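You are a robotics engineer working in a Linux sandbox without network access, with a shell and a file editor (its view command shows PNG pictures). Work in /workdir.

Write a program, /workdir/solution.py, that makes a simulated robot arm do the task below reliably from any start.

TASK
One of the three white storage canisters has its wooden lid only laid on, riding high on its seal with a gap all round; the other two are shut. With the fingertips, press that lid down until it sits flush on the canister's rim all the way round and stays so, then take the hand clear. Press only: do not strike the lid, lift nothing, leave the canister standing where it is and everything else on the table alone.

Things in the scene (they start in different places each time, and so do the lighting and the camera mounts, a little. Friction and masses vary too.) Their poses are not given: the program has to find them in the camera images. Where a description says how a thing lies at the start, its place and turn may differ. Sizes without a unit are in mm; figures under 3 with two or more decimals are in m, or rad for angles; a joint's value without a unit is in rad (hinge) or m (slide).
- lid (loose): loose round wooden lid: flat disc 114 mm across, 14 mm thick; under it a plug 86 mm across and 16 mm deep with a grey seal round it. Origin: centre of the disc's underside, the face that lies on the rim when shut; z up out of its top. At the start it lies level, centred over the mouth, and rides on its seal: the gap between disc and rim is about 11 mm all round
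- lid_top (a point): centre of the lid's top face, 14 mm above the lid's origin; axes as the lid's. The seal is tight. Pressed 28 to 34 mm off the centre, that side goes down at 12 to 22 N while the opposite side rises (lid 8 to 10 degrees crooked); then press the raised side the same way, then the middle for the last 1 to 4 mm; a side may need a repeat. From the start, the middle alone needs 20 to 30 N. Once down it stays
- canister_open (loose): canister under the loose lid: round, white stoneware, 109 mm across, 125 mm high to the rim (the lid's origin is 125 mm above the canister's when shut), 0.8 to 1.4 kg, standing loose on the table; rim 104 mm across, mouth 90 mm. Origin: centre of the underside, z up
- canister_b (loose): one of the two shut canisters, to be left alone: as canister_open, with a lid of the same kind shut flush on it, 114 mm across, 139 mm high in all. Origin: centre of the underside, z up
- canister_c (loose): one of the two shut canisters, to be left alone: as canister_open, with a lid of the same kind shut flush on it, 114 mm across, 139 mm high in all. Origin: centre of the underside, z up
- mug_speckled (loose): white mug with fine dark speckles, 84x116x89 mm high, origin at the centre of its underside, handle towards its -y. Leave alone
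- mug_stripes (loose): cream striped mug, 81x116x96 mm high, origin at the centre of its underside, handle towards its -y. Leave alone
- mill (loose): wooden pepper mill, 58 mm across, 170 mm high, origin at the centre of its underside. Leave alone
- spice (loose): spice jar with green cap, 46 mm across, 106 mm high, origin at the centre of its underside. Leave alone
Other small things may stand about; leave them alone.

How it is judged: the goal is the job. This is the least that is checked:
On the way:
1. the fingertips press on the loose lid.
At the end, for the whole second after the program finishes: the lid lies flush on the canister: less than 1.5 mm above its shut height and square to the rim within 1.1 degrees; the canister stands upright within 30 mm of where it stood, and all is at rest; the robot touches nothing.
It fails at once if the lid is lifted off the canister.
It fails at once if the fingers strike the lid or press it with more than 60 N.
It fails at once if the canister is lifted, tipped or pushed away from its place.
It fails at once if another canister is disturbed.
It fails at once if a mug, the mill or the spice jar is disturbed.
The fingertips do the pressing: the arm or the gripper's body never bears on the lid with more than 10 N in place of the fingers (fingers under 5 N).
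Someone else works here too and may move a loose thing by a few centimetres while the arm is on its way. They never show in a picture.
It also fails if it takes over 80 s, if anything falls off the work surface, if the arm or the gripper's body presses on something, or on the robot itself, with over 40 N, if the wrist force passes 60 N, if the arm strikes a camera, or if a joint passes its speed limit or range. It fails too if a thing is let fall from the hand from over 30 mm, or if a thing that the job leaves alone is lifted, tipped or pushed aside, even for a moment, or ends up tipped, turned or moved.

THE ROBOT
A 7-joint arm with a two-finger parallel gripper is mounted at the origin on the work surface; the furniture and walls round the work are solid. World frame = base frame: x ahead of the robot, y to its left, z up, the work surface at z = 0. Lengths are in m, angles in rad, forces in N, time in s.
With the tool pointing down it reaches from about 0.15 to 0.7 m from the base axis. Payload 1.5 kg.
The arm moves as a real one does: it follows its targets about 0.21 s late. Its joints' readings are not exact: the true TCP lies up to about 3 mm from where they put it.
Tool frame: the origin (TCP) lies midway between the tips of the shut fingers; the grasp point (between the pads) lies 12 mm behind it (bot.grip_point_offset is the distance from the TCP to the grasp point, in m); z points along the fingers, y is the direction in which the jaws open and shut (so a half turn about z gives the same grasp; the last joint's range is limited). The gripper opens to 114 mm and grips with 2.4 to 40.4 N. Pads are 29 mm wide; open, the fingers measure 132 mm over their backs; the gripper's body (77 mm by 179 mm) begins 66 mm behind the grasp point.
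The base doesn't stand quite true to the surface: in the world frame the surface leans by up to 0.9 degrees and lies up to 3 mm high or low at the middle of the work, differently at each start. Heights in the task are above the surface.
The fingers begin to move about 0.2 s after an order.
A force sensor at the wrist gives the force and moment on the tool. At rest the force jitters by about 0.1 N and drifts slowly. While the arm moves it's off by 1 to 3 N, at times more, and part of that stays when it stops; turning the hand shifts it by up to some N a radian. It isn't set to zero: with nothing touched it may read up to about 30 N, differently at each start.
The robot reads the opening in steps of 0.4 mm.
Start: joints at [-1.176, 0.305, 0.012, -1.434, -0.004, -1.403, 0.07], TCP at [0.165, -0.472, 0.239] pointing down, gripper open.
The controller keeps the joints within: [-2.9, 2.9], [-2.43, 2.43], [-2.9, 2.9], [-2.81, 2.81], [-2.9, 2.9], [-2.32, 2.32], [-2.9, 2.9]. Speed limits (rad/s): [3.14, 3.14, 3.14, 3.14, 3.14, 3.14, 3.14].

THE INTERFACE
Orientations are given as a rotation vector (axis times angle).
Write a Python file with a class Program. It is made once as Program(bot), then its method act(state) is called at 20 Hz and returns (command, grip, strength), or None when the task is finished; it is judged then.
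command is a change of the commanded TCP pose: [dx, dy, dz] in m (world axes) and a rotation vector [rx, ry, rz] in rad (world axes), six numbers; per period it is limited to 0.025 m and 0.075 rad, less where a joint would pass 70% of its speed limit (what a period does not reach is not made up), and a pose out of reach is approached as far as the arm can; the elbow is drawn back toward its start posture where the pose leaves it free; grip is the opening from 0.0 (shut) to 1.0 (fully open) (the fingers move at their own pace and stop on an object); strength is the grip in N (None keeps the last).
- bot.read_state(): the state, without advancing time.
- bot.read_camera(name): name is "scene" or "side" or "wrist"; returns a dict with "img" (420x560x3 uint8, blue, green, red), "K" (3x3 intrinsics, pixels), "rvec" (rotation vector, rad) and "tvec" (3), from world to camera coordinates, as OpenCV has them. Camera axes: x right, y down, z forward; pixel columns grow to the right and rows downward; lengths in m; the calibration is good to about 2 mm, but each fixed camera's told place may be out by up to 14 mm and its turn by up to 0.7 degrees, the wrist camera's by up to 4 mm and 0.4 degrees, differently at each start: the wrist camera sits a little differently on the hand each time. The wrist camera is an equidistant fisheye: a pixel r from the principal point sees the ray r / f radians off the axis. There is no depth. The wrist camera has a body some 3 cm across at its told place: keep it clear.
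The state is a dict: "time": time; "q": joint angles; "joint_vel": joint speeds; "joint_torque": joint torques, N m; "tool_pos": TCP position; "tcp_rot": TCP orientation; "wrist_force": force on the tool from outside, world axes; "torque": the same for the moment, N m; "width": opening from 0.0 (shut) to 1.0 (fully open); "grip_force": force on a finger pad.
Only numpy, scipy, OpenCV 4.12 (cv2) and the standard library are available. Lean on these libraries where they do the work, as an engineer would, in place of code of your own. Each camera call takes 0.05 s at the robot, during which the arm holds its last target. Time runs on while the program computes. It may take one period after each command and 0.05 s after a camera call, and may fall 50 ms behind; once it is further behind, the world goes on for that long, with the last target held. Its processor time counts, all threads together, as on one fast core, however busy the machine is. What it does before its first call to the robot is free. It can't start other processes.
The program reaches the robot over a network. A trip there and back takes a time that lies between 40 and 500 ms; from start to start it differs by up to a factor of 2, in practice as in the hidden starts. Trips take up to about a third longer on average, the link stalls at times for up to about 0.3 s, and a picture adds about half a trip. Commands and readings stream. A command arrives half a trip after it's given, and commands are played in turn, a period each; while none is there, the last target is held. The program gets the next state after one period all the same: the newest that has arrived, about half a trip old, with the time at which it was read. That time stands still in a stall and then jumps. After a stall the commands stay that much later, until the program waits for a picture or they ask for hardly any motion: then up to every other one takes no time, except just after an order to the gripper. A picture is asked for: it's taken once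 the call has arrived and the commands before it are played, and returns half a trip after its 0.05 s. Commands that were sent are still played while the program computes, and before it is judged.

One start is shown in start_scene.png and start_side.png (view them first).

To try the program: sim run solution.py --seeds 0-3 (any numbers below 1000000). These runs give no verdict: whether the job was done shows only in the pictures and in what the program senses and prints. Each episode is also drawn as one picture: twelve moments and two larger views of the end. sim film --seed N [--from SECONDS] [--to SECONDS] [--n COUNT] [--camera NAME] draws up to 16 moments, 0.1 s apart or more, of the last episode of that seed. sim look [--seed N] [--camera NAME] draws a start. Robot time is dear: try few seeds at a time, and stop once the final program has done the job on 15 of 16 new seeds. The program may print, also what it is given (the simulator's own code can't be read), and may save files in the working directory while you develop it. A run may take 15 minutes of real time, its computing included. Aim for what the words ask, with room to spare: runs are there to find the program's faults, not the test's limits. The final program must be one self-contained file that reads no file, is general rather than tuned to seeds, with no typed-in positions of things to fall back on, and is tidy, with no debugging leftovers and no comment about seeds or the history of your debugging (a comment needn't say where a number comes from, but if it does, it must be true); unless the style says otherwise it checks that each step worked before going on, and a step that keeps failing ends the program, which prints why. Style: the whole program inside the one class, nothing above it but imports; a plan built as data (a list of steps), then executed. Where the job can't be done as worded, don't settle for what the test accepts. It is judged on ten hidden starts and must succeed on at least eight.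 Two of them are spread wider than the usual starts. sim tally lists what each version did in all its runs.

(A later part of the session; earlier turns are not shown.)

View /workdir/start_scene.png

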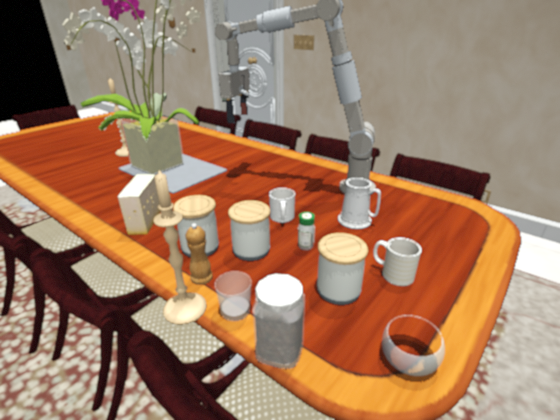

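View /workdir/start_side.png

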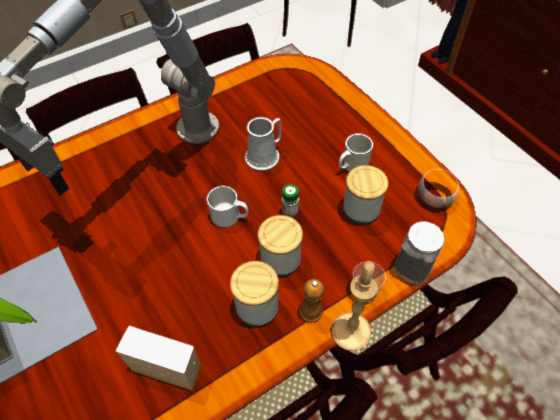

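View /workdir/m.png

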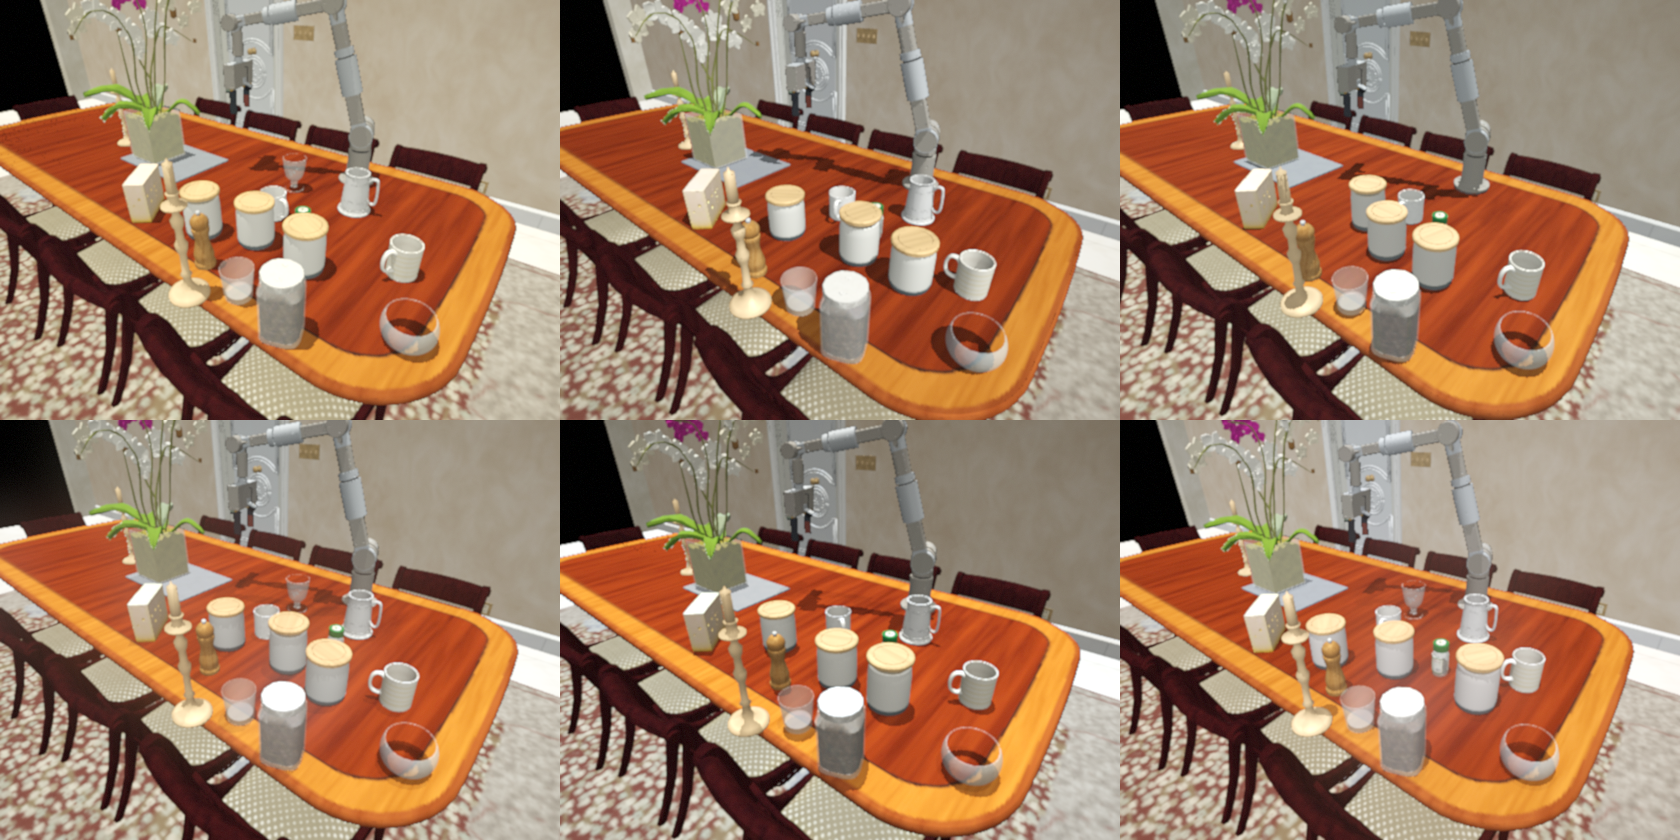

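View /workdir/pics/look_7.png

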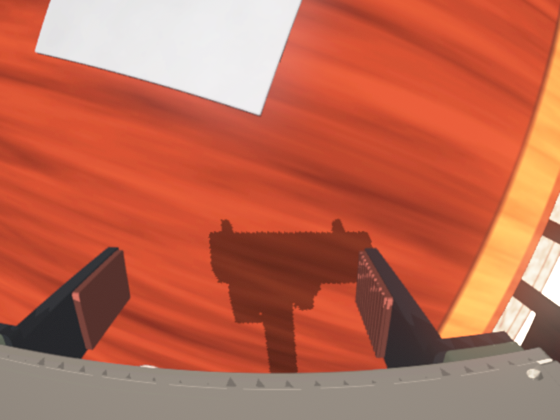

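```bash
cd /workdir; mkdir -p d; cat > probe.py <<'E'
import numpy as np, cv2, pickle, time, os
class Program:
    def __init__(s,bot):
        s.bot=bot
    def act(s,st):
        d={n:s.bot.read_camera(n) for n in ('scene','side','wrist')}
        d['st']=st
        print(st, s.bot.read_state()['time'], [a for a in dir(s.bot) if a[0]!='_'])
        for n in ('scene','side','wrist'):
            R=cv2.Rodrigues(np.array(d[n]['rvec'],float))[0]
            print(n,d[n]['K'],-R.T@d[n]['tvec'],R)
        pickle.dump(d,open(f'd/p{len(os.listdir("d"))}.pk','wb'))
E
sim run probe.py --seeds 0-0; sim run probe.py --seeds 1-3 | grep -i seed; ls d pics
```

```text
seed 0: ran (1.93 s)
  peaks (forces smoothed over 0.04 s; joint_speed as a share of its limit): {'wrist_N': 0.12, 'joint_speed': 0.0}
  printed:
    {'time': 0.0, 'q': array([-1.17461691e+00,  3.04902748e-01,  1.45995031e-02, -1.43391952e+00,
            1.31322766e-03, -1.40263382e+00,  6.80520618e-02]), 'joint_vel': array([ 0.00242846, -0.0008808 , -0.00050551,  0.00071437,  0.00387681,
            0.00090232,  0.00053769]), 'joint_torque': array([-6.45184231e-02, -1.97546930e+01, -5.22992945e-01,  1.06047753e+01,
           -4.40617438e-01,  1.16337811e-02,  8.88861303e-03]), 'tool_pos': array([ 0.1686982 , -0.47075131,  0.23823995]), 'tcp_rot': array([-2.56301316,  1.80848871, -0.00484955]), 'wrist_force': array([  6.50823386,  12.45985873, -20.86713905]), 'torque': array([ 0.41160013, -0.01748216,  0.11623256]), 'grip_force': 0.0, 'width': 0.9988970588235294} 0.5833 ['MotionError', 'grip_point_offset', 'read_camera', 'read_state']
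    scene [[355.24074336   0.         279.39236148]
     [  0.         355.24074336 210.63035416]
     [  0.           0.           1.        ]] [1.19541194 0.5400239  0.6269974 ] [[-0.60276199  0.79790976 -0.0042422 ]
     [ 0.39716439  0.29540876 -0.86890397]
     [-0.69205378 -0.52542714 -0.49496251]]
    side [[506.12561769   0.         286.32854429]
     [  0.         506.12561769 211.3273817 ]
     [  0.           0.           1.        ]] [ 1.11825467 -0.41196208  1.18623656] [[ 0.55688894  0.83057521 -0.00441902]
     [ 0.6783932  -0.45790987 -0.57454435]
     [-0.47922581  0.31695956 -0.81846152]]
    wrist [[377.91986169   0.         279.55877761]
     [  0.         377.91986169 211.78357499]
     [  0.           0.           1.        ]] [ 0.17739149 -0.54767555  0.40318242] [[-0.94211668 -0.33522042 -0.00659032]
     [-0.32482008  0.90766191  0.26578521]
     [-0.08311485  0.25254135 -0.96400975]]
1 run
seed 1: ran (2.21 s)
seed 2: ran (2.12 s)
seed 3: ran (1.86 s)
d:
p0.pk
p1.pk
p2.pk
p3.pk

pics:
look_1.png
look_2.png
look_3.png
look_4.png
look_5.png
look_6.png
look_7.png
```

```bash
cd /workdir; cat > ortho.py <<'E'
import pickle,cv2,numpy as np
rows=[]
for n in ('scene','side'):
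  r=[]
  for i in range(4):
    c=pickle.load(open(f'd/p{i}.pk','rb'))[n]
    X,Y=np.meshgrid(np.arange(0.1,1.0,.002),np.arange(.55,-.55,-.002))
    P=np.stack([X,Y,0*X+.142],-1).reshape(-1,3)
    uv=cv2.projectPoints(P,np.array(c['rvec']),np.array(c['tvec']),np.array(c['K']),None)[0].reshape(*X.shape,2).astype('f')
    o=cv2.remap(c['img'],uv,None,cv2.INTER_CUBIC)
    o[25::50,::5]=255;o[::5,::50]=255
    r.append(o)
  rows.append(np.hstack(r))
cv2.imwrite('m.png',np.vstack(rows))
r=[]
for i in range(4):
    d=pickle.load(open(f'd/p{i}.pk','rb'))
    r.append(np.hstack([cv2.resize(d['scene']['img'][160:320,150:390],None,fx=3,fy=3,interpolation=cv2.INTER_CUBIC),cv2.resize(d['side']['img'][130:370,180:420],None,fx=2,fy=2,interpolation=cv2.INTER_CUBIC)]))
cv2.imwrite('m2.png',np.vstack(r))
E
python3 ortho.py
```

View /workdir/m.png

View /workdir/m2.png

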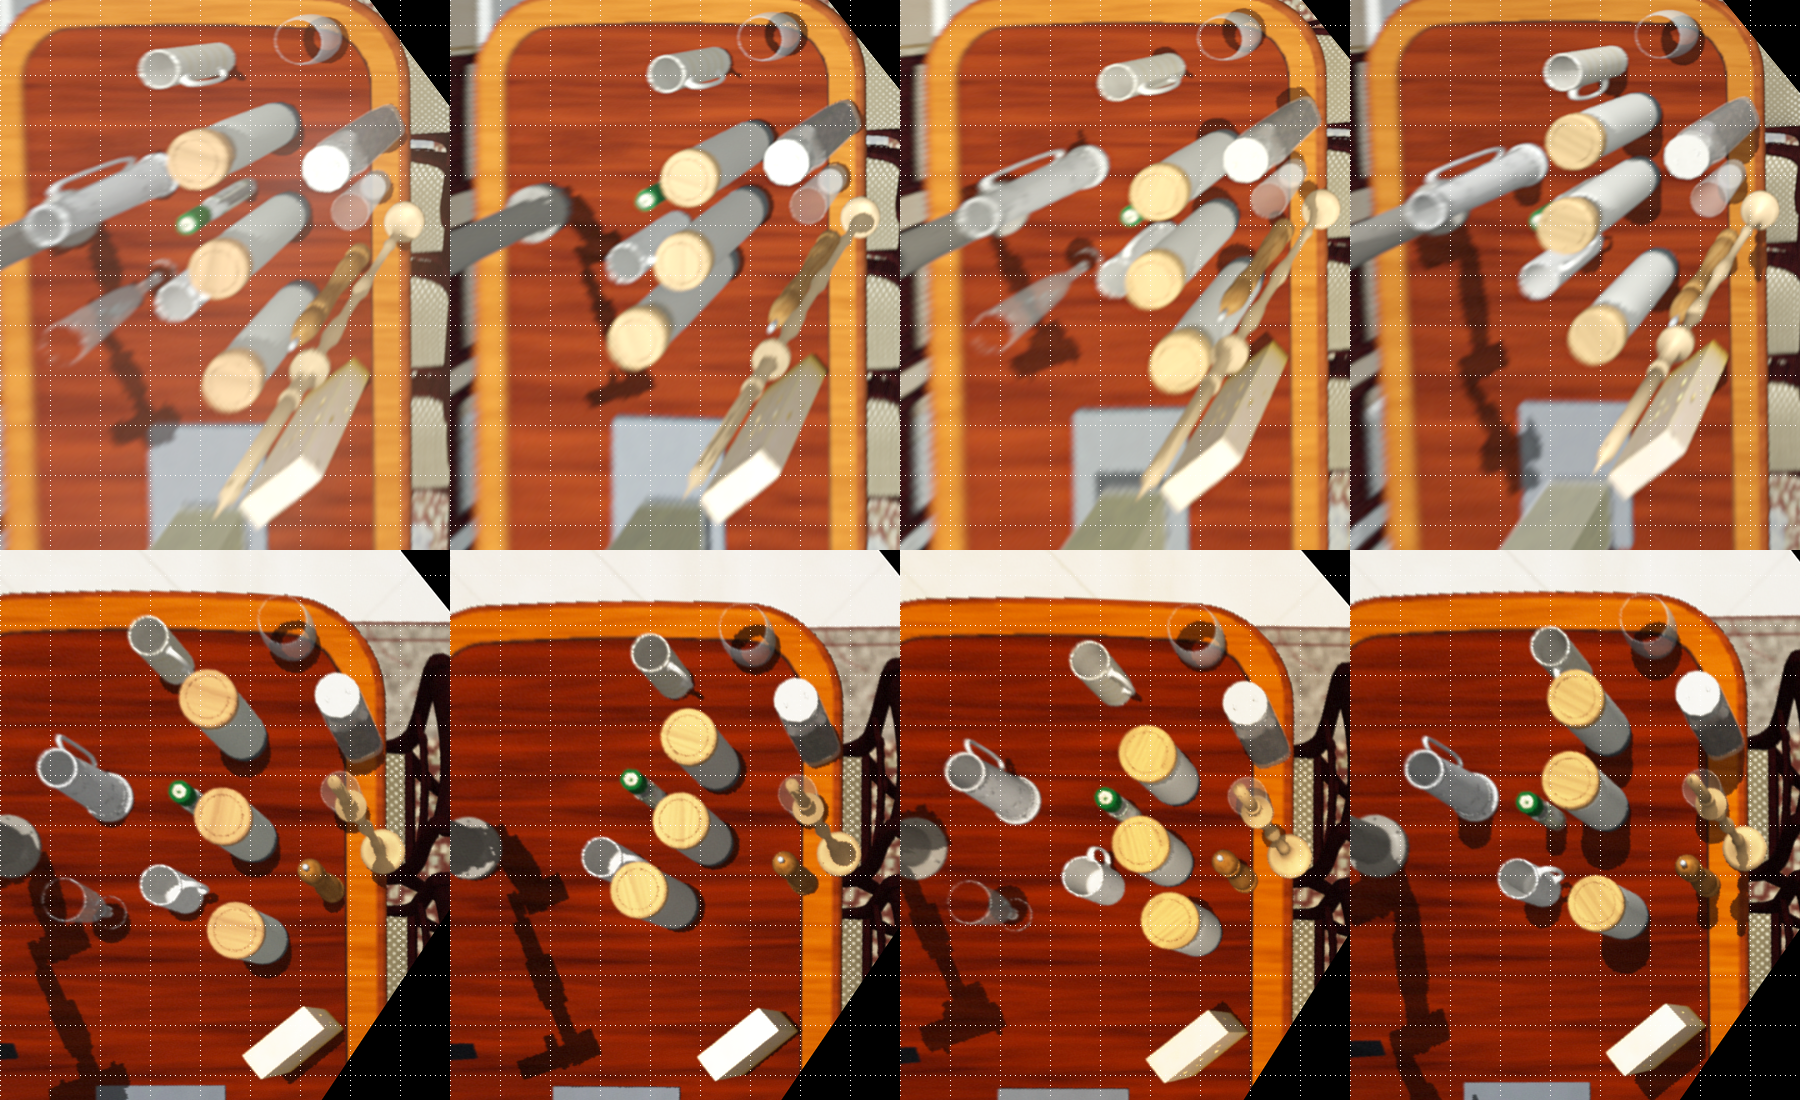

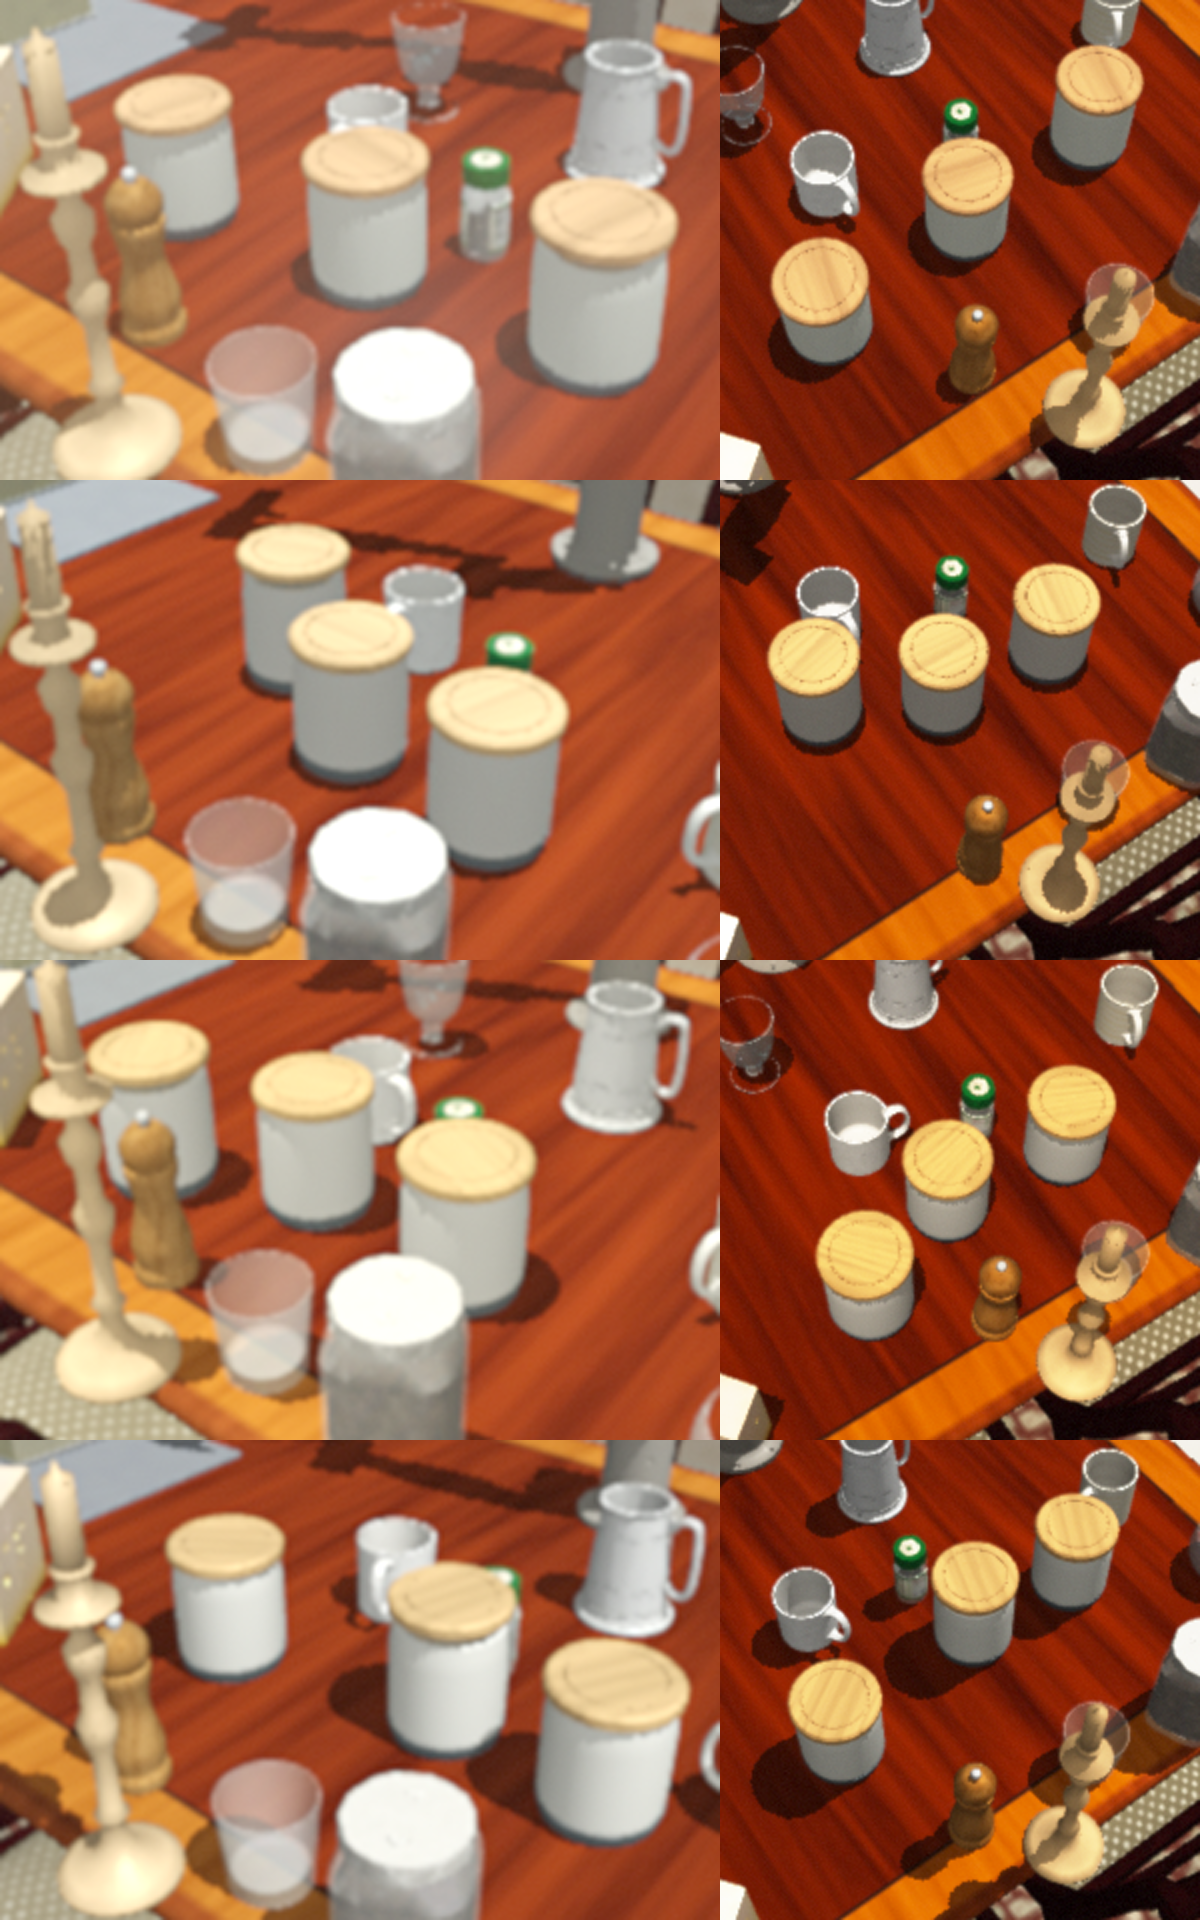

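```bash
cd /workdir; cat > probe2.py <<'E'
import numpy as np, cv2, pickle, time, os
from scipy.spatial.transform import Rotation as Rot
class Program:
    def __init__(s,bot):
        s.bot=bot; s.g=s.run(); s.shots=[]; s.grip=1.0; s.log=[]
    def act(s,st):
        s.st=st; s.log.append(st)
        c=next(s.g,None)
        if c is None:
            pickle.dump((s.shots,s.log,s.lids),open(f'd/v{len([f for f in os.listdir("d") if f[0]=="v"])}.pk','wb')); return None
        return c,s.grip,None
    def shot(s,n,tag):
        c=s.bot.read_camera(n); c['name']=n;c['tag']=tag;c['st']=s.bot.read_state(); s.shots.append(c); return c
    def move(s,p,R):
        d=np.array(p)-s.p; r=(R*s.R.inv()).as_rotvec()
        n=int(20*max(np.linalg.norm(d)/.2,np.linalg.norm(r)/.6,.5))+1
        u=np.linspace(0,1,n+1); u=u*u*(3-2*u)
        for k in np.diff(u): yield np.r_[d*k,r*k]
        s.p=np.array(p);s.R=R
        for k in range(10): yield np.zeros(6)
    def ori(s,yaw,tilt=0):
        return Rot.from_euler('ZYX',[yaw,-tilt,np.pi])
    def run(s):
        s.p=s.st['tool_pos'].copy(); s.R=Rot.from_rotvec(s.st['tcp_rot'])
        s.shot('scene','start');c=s.shot('side','start')
        X,Y=np.meshgrid(np.arange(0.2,.8,.002),np.arange(-.5,.5,.002))
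        P=np.stack([X,Y,0*X+.14],-1).reshape(-1,3)
        uv=cv2.projectPoints(P,np.array(c['rvec']),np.array(c['tvec']),np.array(c['K']),None)[0].reshape(*X.shape,2).astype('f')
        m=cv2.inRange(cv2.cvtColor(cv2.remap(c['img'],uv,None,1),cv2.COLOR_BGR2HSV),(12,60,140),(32,195,255)).astype('f')/255
        r=np.hypot(*np.mgrid[-36:37,-36:37]); k=(r<27)/(r<27).sum()-((r>31)&(r<36))/((r>31)&(r<36)).sum()*.5
        sc=cv2.filter2D(m,-1,k); L=[]
        for i in range(4):
            _,v,_,l=cv2.minMaxLoc(sc); L.append((X[l[::-1]],Y[l[::-1]])); print(v,L[-1]); cv2.circle(sc,l,45,-1,-1)
        s.lids=L=np.array(sorted(L[:3],key=lambda p:p[1]))
        yield from s.move([.3,-.3,.32],s.ori(-.7))
        for i,l in enumerate(L):
            yaw=np.arctan2(l[1],l[0]); e=l/np.linalg.norm(l)
            yield from s.move([*(l-.15*e),.27],s.ori(yaw,.75))
            s.shot('wrist',f'obl{i}'); print(s.st['time'],s.bot.read_state()['tool_pos']-s.p,s.st['q'])
        for i,l in list(enumerate(L))[::-1]:
            yaw=np.arctan2(l[1],l[0]); e=l/np.linalg.norm(l)
            yield from s.move([*(l-.03*e),.23],s.ori(yaw))
            s.shot('wrist',f'top{i}'); print(s.st['time'],s.bot.read_state()['tool_pos']-s.p,s.st['q'])
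        yield from s.move([*l,.185],s.ori(yaw))
        s.shot('wrist','near')
        s.grip=0.5
        for k in range(30): yield np.zeros(6)
        s.shot('wrist','half')
        s.grip=0.
        for k in range(30): yield np.zeros(6)
        s.shot('wrist','shut');s.shot('scene','shut');s.shot('side','shut')
E
sim run probe2.py --seeds 0-2; cat > mont.py <<'E'
import pickle,cv2,numpy as np,sys
S=[c['img'] for c in pickle.load(open(sys.argv[1],'rb'))[0]][-12:]
while len(S)%3:S.append(S[0]*0)
cv2.imwrite(sys.argv[2],np.vstack([np.hstack(S[i:i+3]) for i in range(0,len(S),3)]))
E
python3 mont.py d/v0.pk m.png;python3 mont.py d/v1.pk m2.png
```

View /workdir/m.png

View /workdir/m2.png

```text
seed 0: ran (19.74 s, 0.07 s of it while the program computed)
  peaks (forces smoothed over 0.04 s; joint_speed as a share of its limit): {'wrist_N': 1.33, 'joint_speed': 0.35}
  printed:
    1.0 (np.float64(0.5700000000000003), np.float64(-0.21199999999999974))
    1.0 (np.float64(0.5420000000000003), np.float64(0.01800000000000046))
    0.9995229244232178 (np.float64(0.5140000000000002), np.float64(0.25600000000000067))
    0.3916849195957184 (np.float64(0.8000000000000005), np.float64(0.0640000000000005))
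    4.05 [-0.00371167 -0.00115733  0.00123963] [-0.49791552 -0.2968512   0.215276   -2.19584667 -0.00649916 -0.49132373
      0.09947509]
    5.6667 [-0.00361437 -0.001826    0.00090398] [-0.11646002 -0.47976355  0.20600857 -2.29604771  0.07204209 -0.56658355
      0.0357197 ]
    7.275 [-0.00368235 -0.00126815 -0.00012398] [ 0.24809045 -0.40006403  0.26740774 -2.25707792  0.09448624 -0.52650043
      0.01559633]
    9.2833 [-0.00301376 -0.00120574  0.00054831] [ 0.34315738  0.36805239  0.26518841 -1.36708101 -0.10373298 -1.41430867
      0.15309267]
    11.15 [-0.00334039  0.00034047  0.000254  ] [ 0.09984841  0.32707041  0.01010739 -1.42571886 -0.00764823 -1.38641881
      0.07635432]
    13.0167 [-2.06148412e-03  1.97276703e-03  6.03083134e-06] [-0.2602504   0.49524021 -0.06353346 -1.18394217  0.025041   -1.4631539
      0.04133151]
seed 1: ran (20.09 s, 0.08 s of it while the program computed)
  peaks (forces smoothed over 0.04 s; joint_speed as a share of its limit): {'wrist_N': 1.91, 'joint_speed': 0.36}
  printed:
    1.0 (np.float64(0.6380000000000003), np.float64(-0.19199999999999973))
    1.0 (np.float64(0.5940000000000003), np.float64(0.14200000000000057))
    0.9947519302368164 (np.float64(0.5820000000000003), np.float64(-0.03599999999999959))
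    0.3916849195957184 (np.float64(0.8000000000000005), np.float64(0.03800000000000048))
    4.25 [-0.00167383 -0.00270356  0.00267826] [-0.44924744 -0.15388266  0.2416636  -2.08618315 -0.07122337 -0.45857735
      0.14818575]
    5.775 [-0.00081704 -0.0015534   0.00195938] [-1.78050825e-01 -3.52610213e-01  1.89360376e-01 -2.23097901e+00
     -1.89088701e-03 -5.07337500e-01  9.53173047e-02]
    7.3083 [-0.00095415 -0.0025862   0.00181731] [ 0.06711541 -0.29407185  0.23855236 -2.19475527  0.0072939  -0.48431876
      0.08434443]
    9.425 [-0.0012374   0.00114305  0.00226632] [ 0.14345952  0.45944701  0.23993677 -1.22544904 -0.11152753 -1.45904424
      0.13807817]
    11.1083 [-0.00082838  0.000196    0.00202608] [-0.03708142  0.4195008   0.0649526  -1.28660196 -0.02927507 -1.43483722
      0.08385635]
    12.725 [-0.00202312 -0.00065954  0.00219267] [-0.26312077  0.62941566  0.0444172  -0.95013774 -0.03095768 -1.55736175
      0.06833576]
seed 2: ran (20.41 s, 0.05 s of it while the program computed)
  peaks (forces smoothed over 0.04 s; joint_speed as a share of its limit): {'wrist_N': 2.06, 'joint_speed': 0.35}
  printed:
    1.0 (np.float64(0.5900000000000003), np.float64(-0.1579999999999997))
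    1.0 (np.float64(0.5500000000000003), np.float64(0.25400000000000067))
    0.9985687136650085 (np.float64(0.5380000000000003), np.float64(0.09000000000000052))
    0.28025248646736145 (np.float64(0.8000000000000005), np.float64(-0.3679999999999999))
    4.1667 [-0.00345392 -0.00094938  0.00153567] [-0.44160272 -0.29543126  0.24406926 -2.19185056  0.02360681 -0.49204772
      0.07102243]
    5.95 [-0.00350821 -0.00312273  0.00093727] [-0.01318463 -0.47456915  0.2272337  -2.29153481  0.10063387 -0.56316296
      0.0065412 ]
    7.4 [-0.00339635 -0.00125662  0.00014202] [ 0.20107921 -0.31938906  0.29044814 -2.21056693  0.06572013 -0.49146632
      0.03982507]
    9.4417 [-0.00353004  0.00098252  0.00043947] [ 0.30979851  0.44012583  0.28504567 -1.26197236 -0.1279922  -1.44808421
      0.16031534]
    11.1 [-0.00270642 -0.00096117  0.00023948] [ 0.18091031  0.32681247  0.08293122 -1.42424747 -0.02815382 -1.39058832
      0.09487706]
    13.15 [-0.00264509  0.00054046  0.00015223] [-0.18060397  0.49651106 -0.03963967 -1.17952714  0.01520565 -1.46517232
      0.04885287]
seed 0 drawn, picture: /workdir/pics/film_7_0.png
seed 1 drawn, picture: /workdir/pics/film_7_1.png
seed 2 drawn, picture: /workdir/pics/film_7_2.png
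3 run
```

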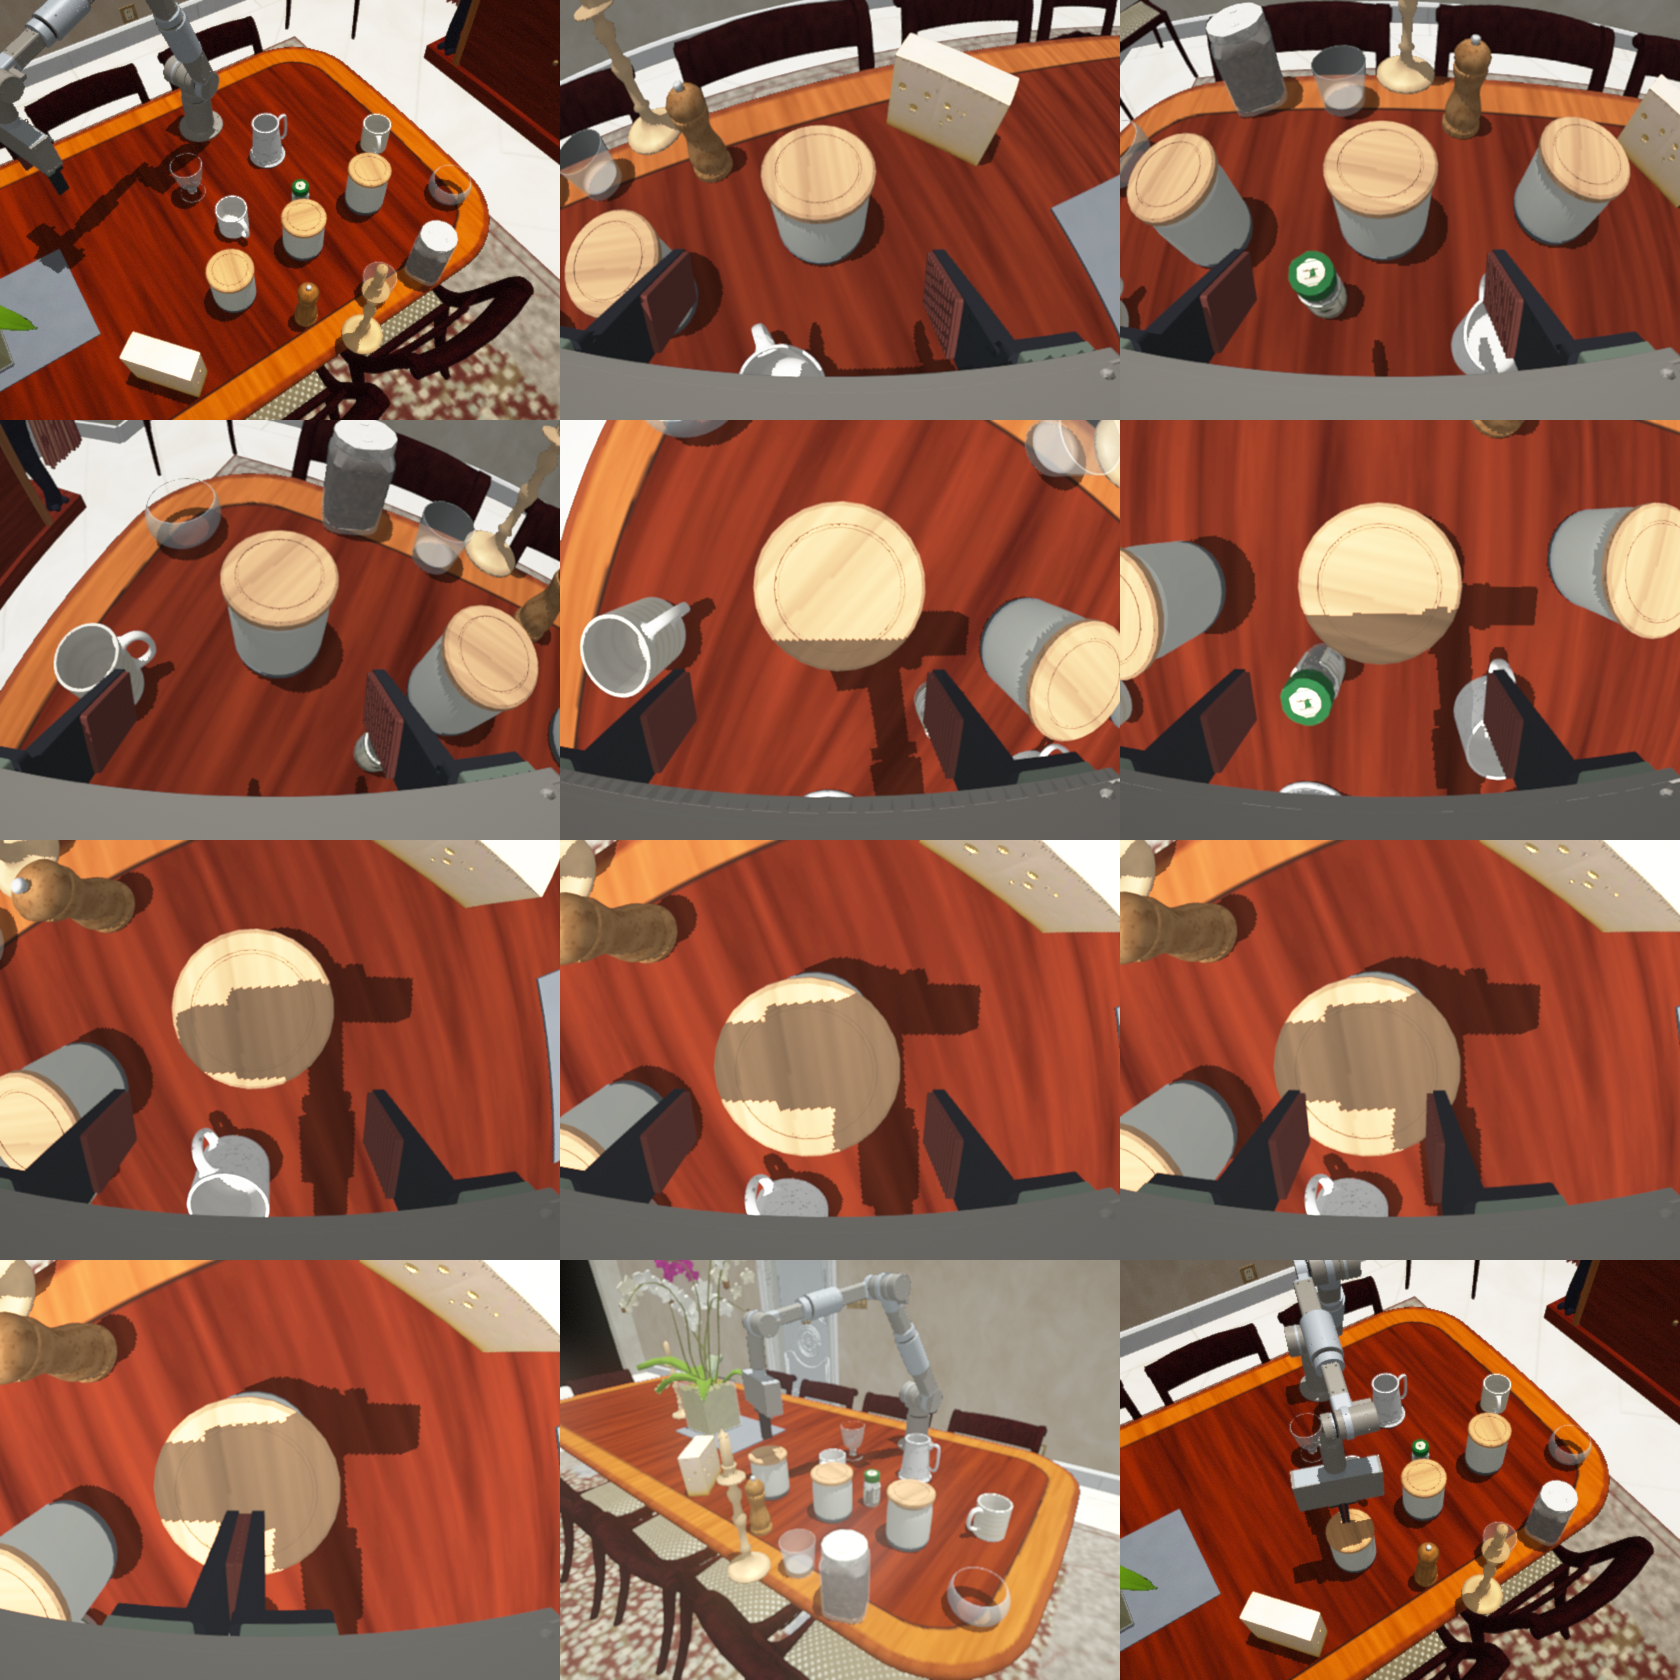

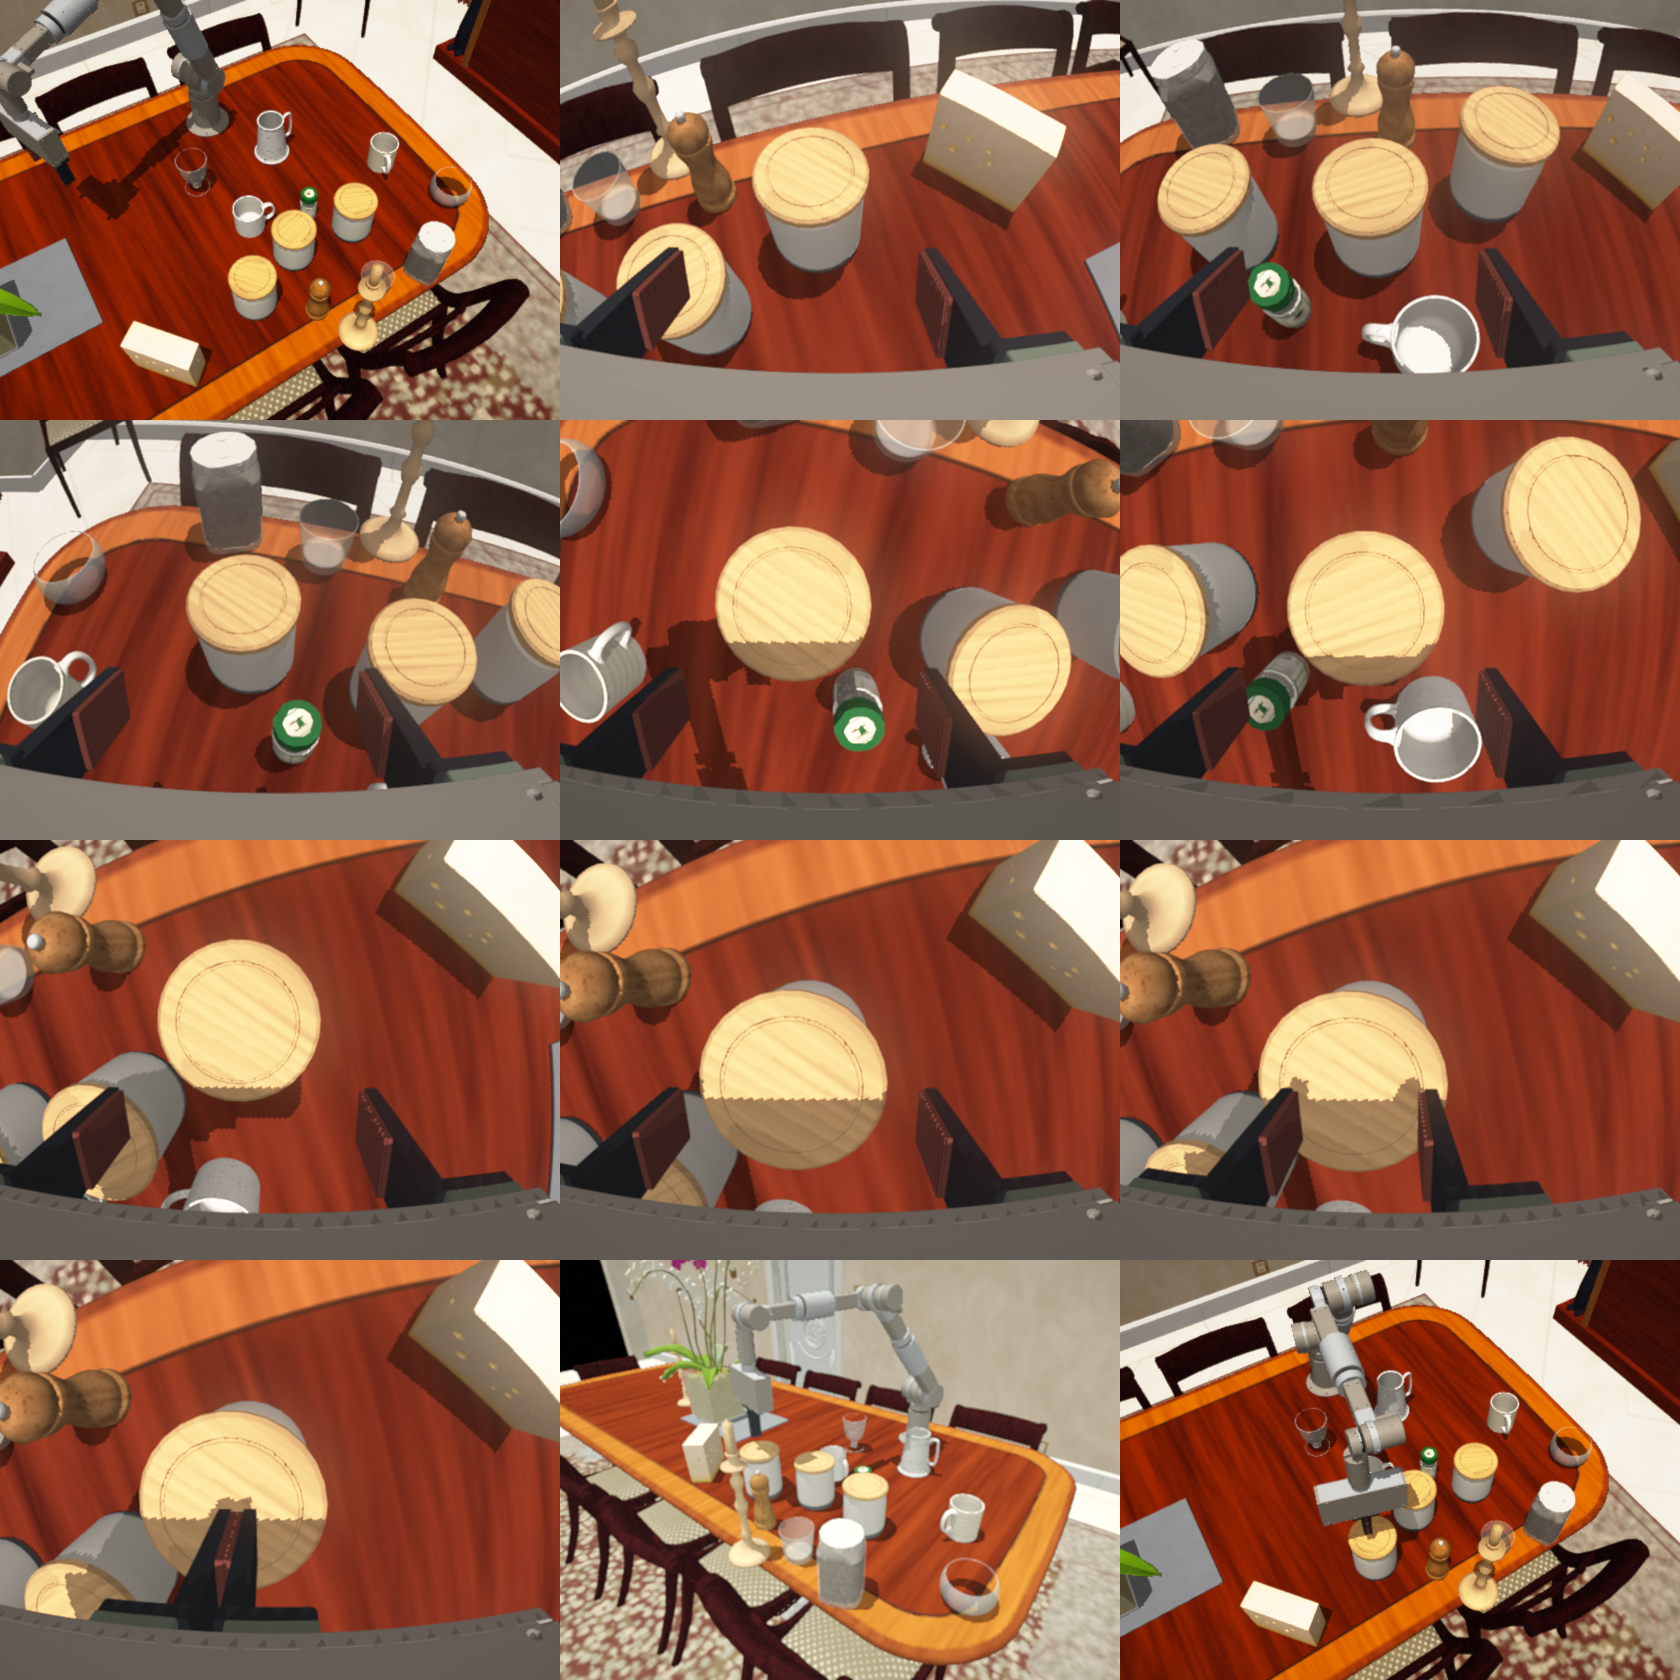

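```bash
cd /workdir; cat > fit.py <<'E'
import pickle,cv2,numpy as np,sys
from scipy.spatial.transform import Rotation as Rot
from scipy.optimize import least_squares
from scipy.ndimage import map_coordinates,gaussian_filter1d
def cam(c):
    R=Rot.from_rotvec(c['rvec']).as_matrix(); return R,-R.T@c['tvec'],np.array(c['K'])
def proj(c,P):
    R,o,K=cam(c); q=(P-o)@R.T; r=np.hypot(q[...,0],q[...,1])+1e-12
    s=np.arctan2(r,q[...,2])/r if c['name']=='wrist' else 1/q[...,2]
    return q[...,:2]*s[...,None]*K[0,0]+K[:2,2]
def rays(c,uv):
    R,o,K=cam(c); m=(uv-K[:2,2])/K[0,0]; t=np.linalg.norm(m,axis=-1,keepdims=True)
    return np.concatenate([m*np.sinc(t/np.pi),np.cos(t)],-1)@R
def samp(c,P):
    return cv2.remap(c['img'].astype('f'),proj(c,P).astype('f'),None,cv2.INTER_CUBIC)
def wood(I):
    B,G,R=cv2.split(I.astype('f')+1)
    return ((G/R>.62)&(G/R<.98)&(B/R<.82)&(B/R>.33)&(R>60)).astype('f')
def coarse(c,xy,z=.14):
    g=np.arange(-.13,.13,.002);X,Y=np.meshgrid(xy[0]+g,xy[1]+g)
    m=wood(samp(c,np.stack([X,Y,0*X+z],-1)))
    r=np.hypot(*np.mgrid[-36:37,-36:37]); k=(r<27)/(r<27).sum()-((r>31)&(r<36))/((r>31)&(r<36)).sum()*.5
    _,v,_,l=cv2.minMaxLoc(cv2.filter2D(m,-1,k,borderType=cv2.BORDER_CONSTANT)); return np.array([X[l[::-1]],Y[l[::-1]],z])
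A=np.linspace(0,2*np.pi,180,endpoint=False);N=np.c_[np.cos(A),np.sin(A),0*A]
def fitlid(c,p,dbg=None):
    o=cam(c)[1]
    for w in(.012,.005):
        near=N@(o-p)>.057
        dz=np.where(near,-.012,-.003)
        s=np.arange(-w,w,.00025)
        P=p+N[:,None]*(.057+s)[None,:,None]; P[...,2]+=dz[:,None]
        I=samp(c,P); F=I[...,2]+I[...,1]*0 
        m=wood(I)
        g=-gaussian_filter1d(m,4,axis=1,order=1,mode='nearest')
        j=g.argmax(1); ok=g.max(1)>.08
        # refine: colour gradient
        gr=np.linalg.norm(gaussian_filter1d(I,2,axis=1,order=1,mode='nearest'),axis=2)
        W=gr**2*(abs(np.arange(len(s))-j[:,None])<=7); sj=(W*s).sum(1)/W.sum(1)
        E=p+N*(.057+sj)[:,None];E[:,2]+=dz
        d=(E-o)[ok]
        def res(x):
            Q=o+d*((x[2]+dz[ok]-o[2])/d[:,2])[:,None]; return (np.linalg.norm(Q[:,:2]-x[:2],axis=1)-.057)*1e3
        r=least_squares(res,p,loss='cauchy',f_scale=.4,x_scale=.001);p=r.x
    if dbg is not None:
        for u in proj(c,E[ok]): cv2.circle(dbg,tuple((u*3+1).astype(int)),1,(255,0,0),-1)
    return p,(abs(r.fun)<.7).mean()*ok.mean(),np.median(abs(r.fun))
if __name__=='__main__':
  T=[]
  for f in range(3):
    S,log,L=pickle.load(open(f'd/v{f}.pk','rb'));print(L.round(3).tolist())
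    for c in S:
        if c['name']!='wrist':continue
        i=int(c['tag'][-1]) if c['tag'][-1].isdigit() else 0
        dbg=cv2.resize(c['img'],None,fx=3,fy=3,interpolation=cv2.INTER_CUBIC)
        p,q,e=fitlid(c,coarse(c,L[i]),dbg)
        Rt=Rot.from_rotvec(c['st']['tcp_rot'])
        print(c['tag'],(p*1e3).round(1),round(q,2),round(e,2),(Rt.inv().apply(cam(c)[1]-c['st']['tool_pos'])*1e3).round(1), (proj(c,c['st']['tool_pos']).round(1)))
        if c['tag'][:3]=='obl':
            u,v=(proj(c,p)*3).astype(int);T.append(dbg[v-170:v+330,u-220:u+220])
  cv2.imwrite('m.png',np.vstack([np.hstack(T[i:i+3]) for i in (0,3,6)]))
E
python3 fit.py
```

View /workdir/m.png

```text
[[0.57, -0.212], [0.542, 0.018], [0.514, 0.256]]
obl0 [ 572.  -210.1  135. ] 0.94 0.19 [  75.5   16.5 -164.7] [245.6 271.8]
obl1 [547.1  17.9 137.5] 0.93 0.22 [  75.3   17.3 -164.8] [243.9 271.9]
obl2 [525.9 243.7 150.5] 0.95 0.18 [  75.1   16.8 -164.8] [244.9 271.3]
top2 [525.4 242.5 154.1] 0.99 0.1 [  75.3   17.3 -165. ] [243.9 272. ]
top1 [546.4  16.6 141.5] 0.97 0.1 [  75.3   16.  -165.1] [246.4 271.9]
top0 [ 571.  -210.5  139.7] 0.99 0.11 [  75.    18.5 -165.2] [241.3 271.1]
near [ 570.9 -210.7  139.7] 0.97 0.14 [  75.1   17.  -165.1] [244.6 271.4]
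half [ 570.9 -210.7  139.7] 0.8 0.15 [  75.3   16.9 -165. ] [244.7 271.8]
shut [ 570.9 -210.7  139.7] 0.85 0.14 [  75.3   16.9 -165. ] [244.7 271.9]
[[0.638, -0.192], [0.582, -0.036], [0.594, 0.142]]
obl0 [ 638.4 -181.2  142.3] 0.91 0.22 [  75.8   15.2 -165.4] [248.5 272.4]
obl1 [571.9 -24.6 132.5] 0.83 0.17 [  75.4   17.  -164.8] [244.5 272.1]
obl2 [582.7 158.  132.6] 0.88 0.19 [  75.3   15.7 -164.9] [247.1 271.6]
top2 [581.3 157.5 136.7] 1.0 0.12 [  75.3   18.4 -165.1] [242.2 272.2]
top1 [570.3 -24.7 137.3] 0.98 0.1 [  75.5   15.  -164.9] [248.5 272.1]
top0 [ 636.7 -180.3  147.5] 0.99 0.11 [  75.6   17.2 -165.4] [244.3 273.3]
near [ 636.4 -180.2  147.2] 0.94 0.19 [  75.1   16.9 -165. ] [244.6 271.2]
half [ 636.4 -180.1  147.3] 0.77 0.18 [  75.3   16.9 -165.1] [244.7 271.8]
shut [ 636.4 -180.2  147.2] 0.83 0.19 [  75.3   16.9 -165. ] [244.7 271.8]
[[0.59, -0.158], [0.538, 0.09], [0.55, 0.254]]
obl0 [ 566.5 -161.3  130.4] 0.92 0.22 [  75.4   16.8 -164.8] [245.  271.6]
obl1 [523.6  81.6 144.5] 0.94 0.19 [  75.7   15.2 -164.8] [248.2 272.8]
obl2 [529.8 249.5 135.7] 0.96 0.22 [  75.1   16.7 -164.9] [245.  271.4]
top2 [528.1 248.9 138.3] 0.93 0.15 [  75.3   18.5 -165.3] [241.5 272.7]
top1 [521.4  81.  148.1] 0.98 0.12 [  75.6   15.8 -165. ] [246.7 272.6]
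top0 [ 564.5 -160.6  134.6] 0.99 0.15 [  75.1   15.7 -165.1] [247.2 271.2]
near [ 564.  -160.1  134.1] 0.95 0.15 [  75.2   17.  -165.1] [244.6 271.4]
half [ 564.  -160.3  134.3] 0.77 0.19 [  75.3   16.9 -164.9] [244.6 271.8]
shut [ 563.9 -160.1  134. ] 0.81 0.19 [  75.3   16.9 -165. ] [244.7 271.9]
```

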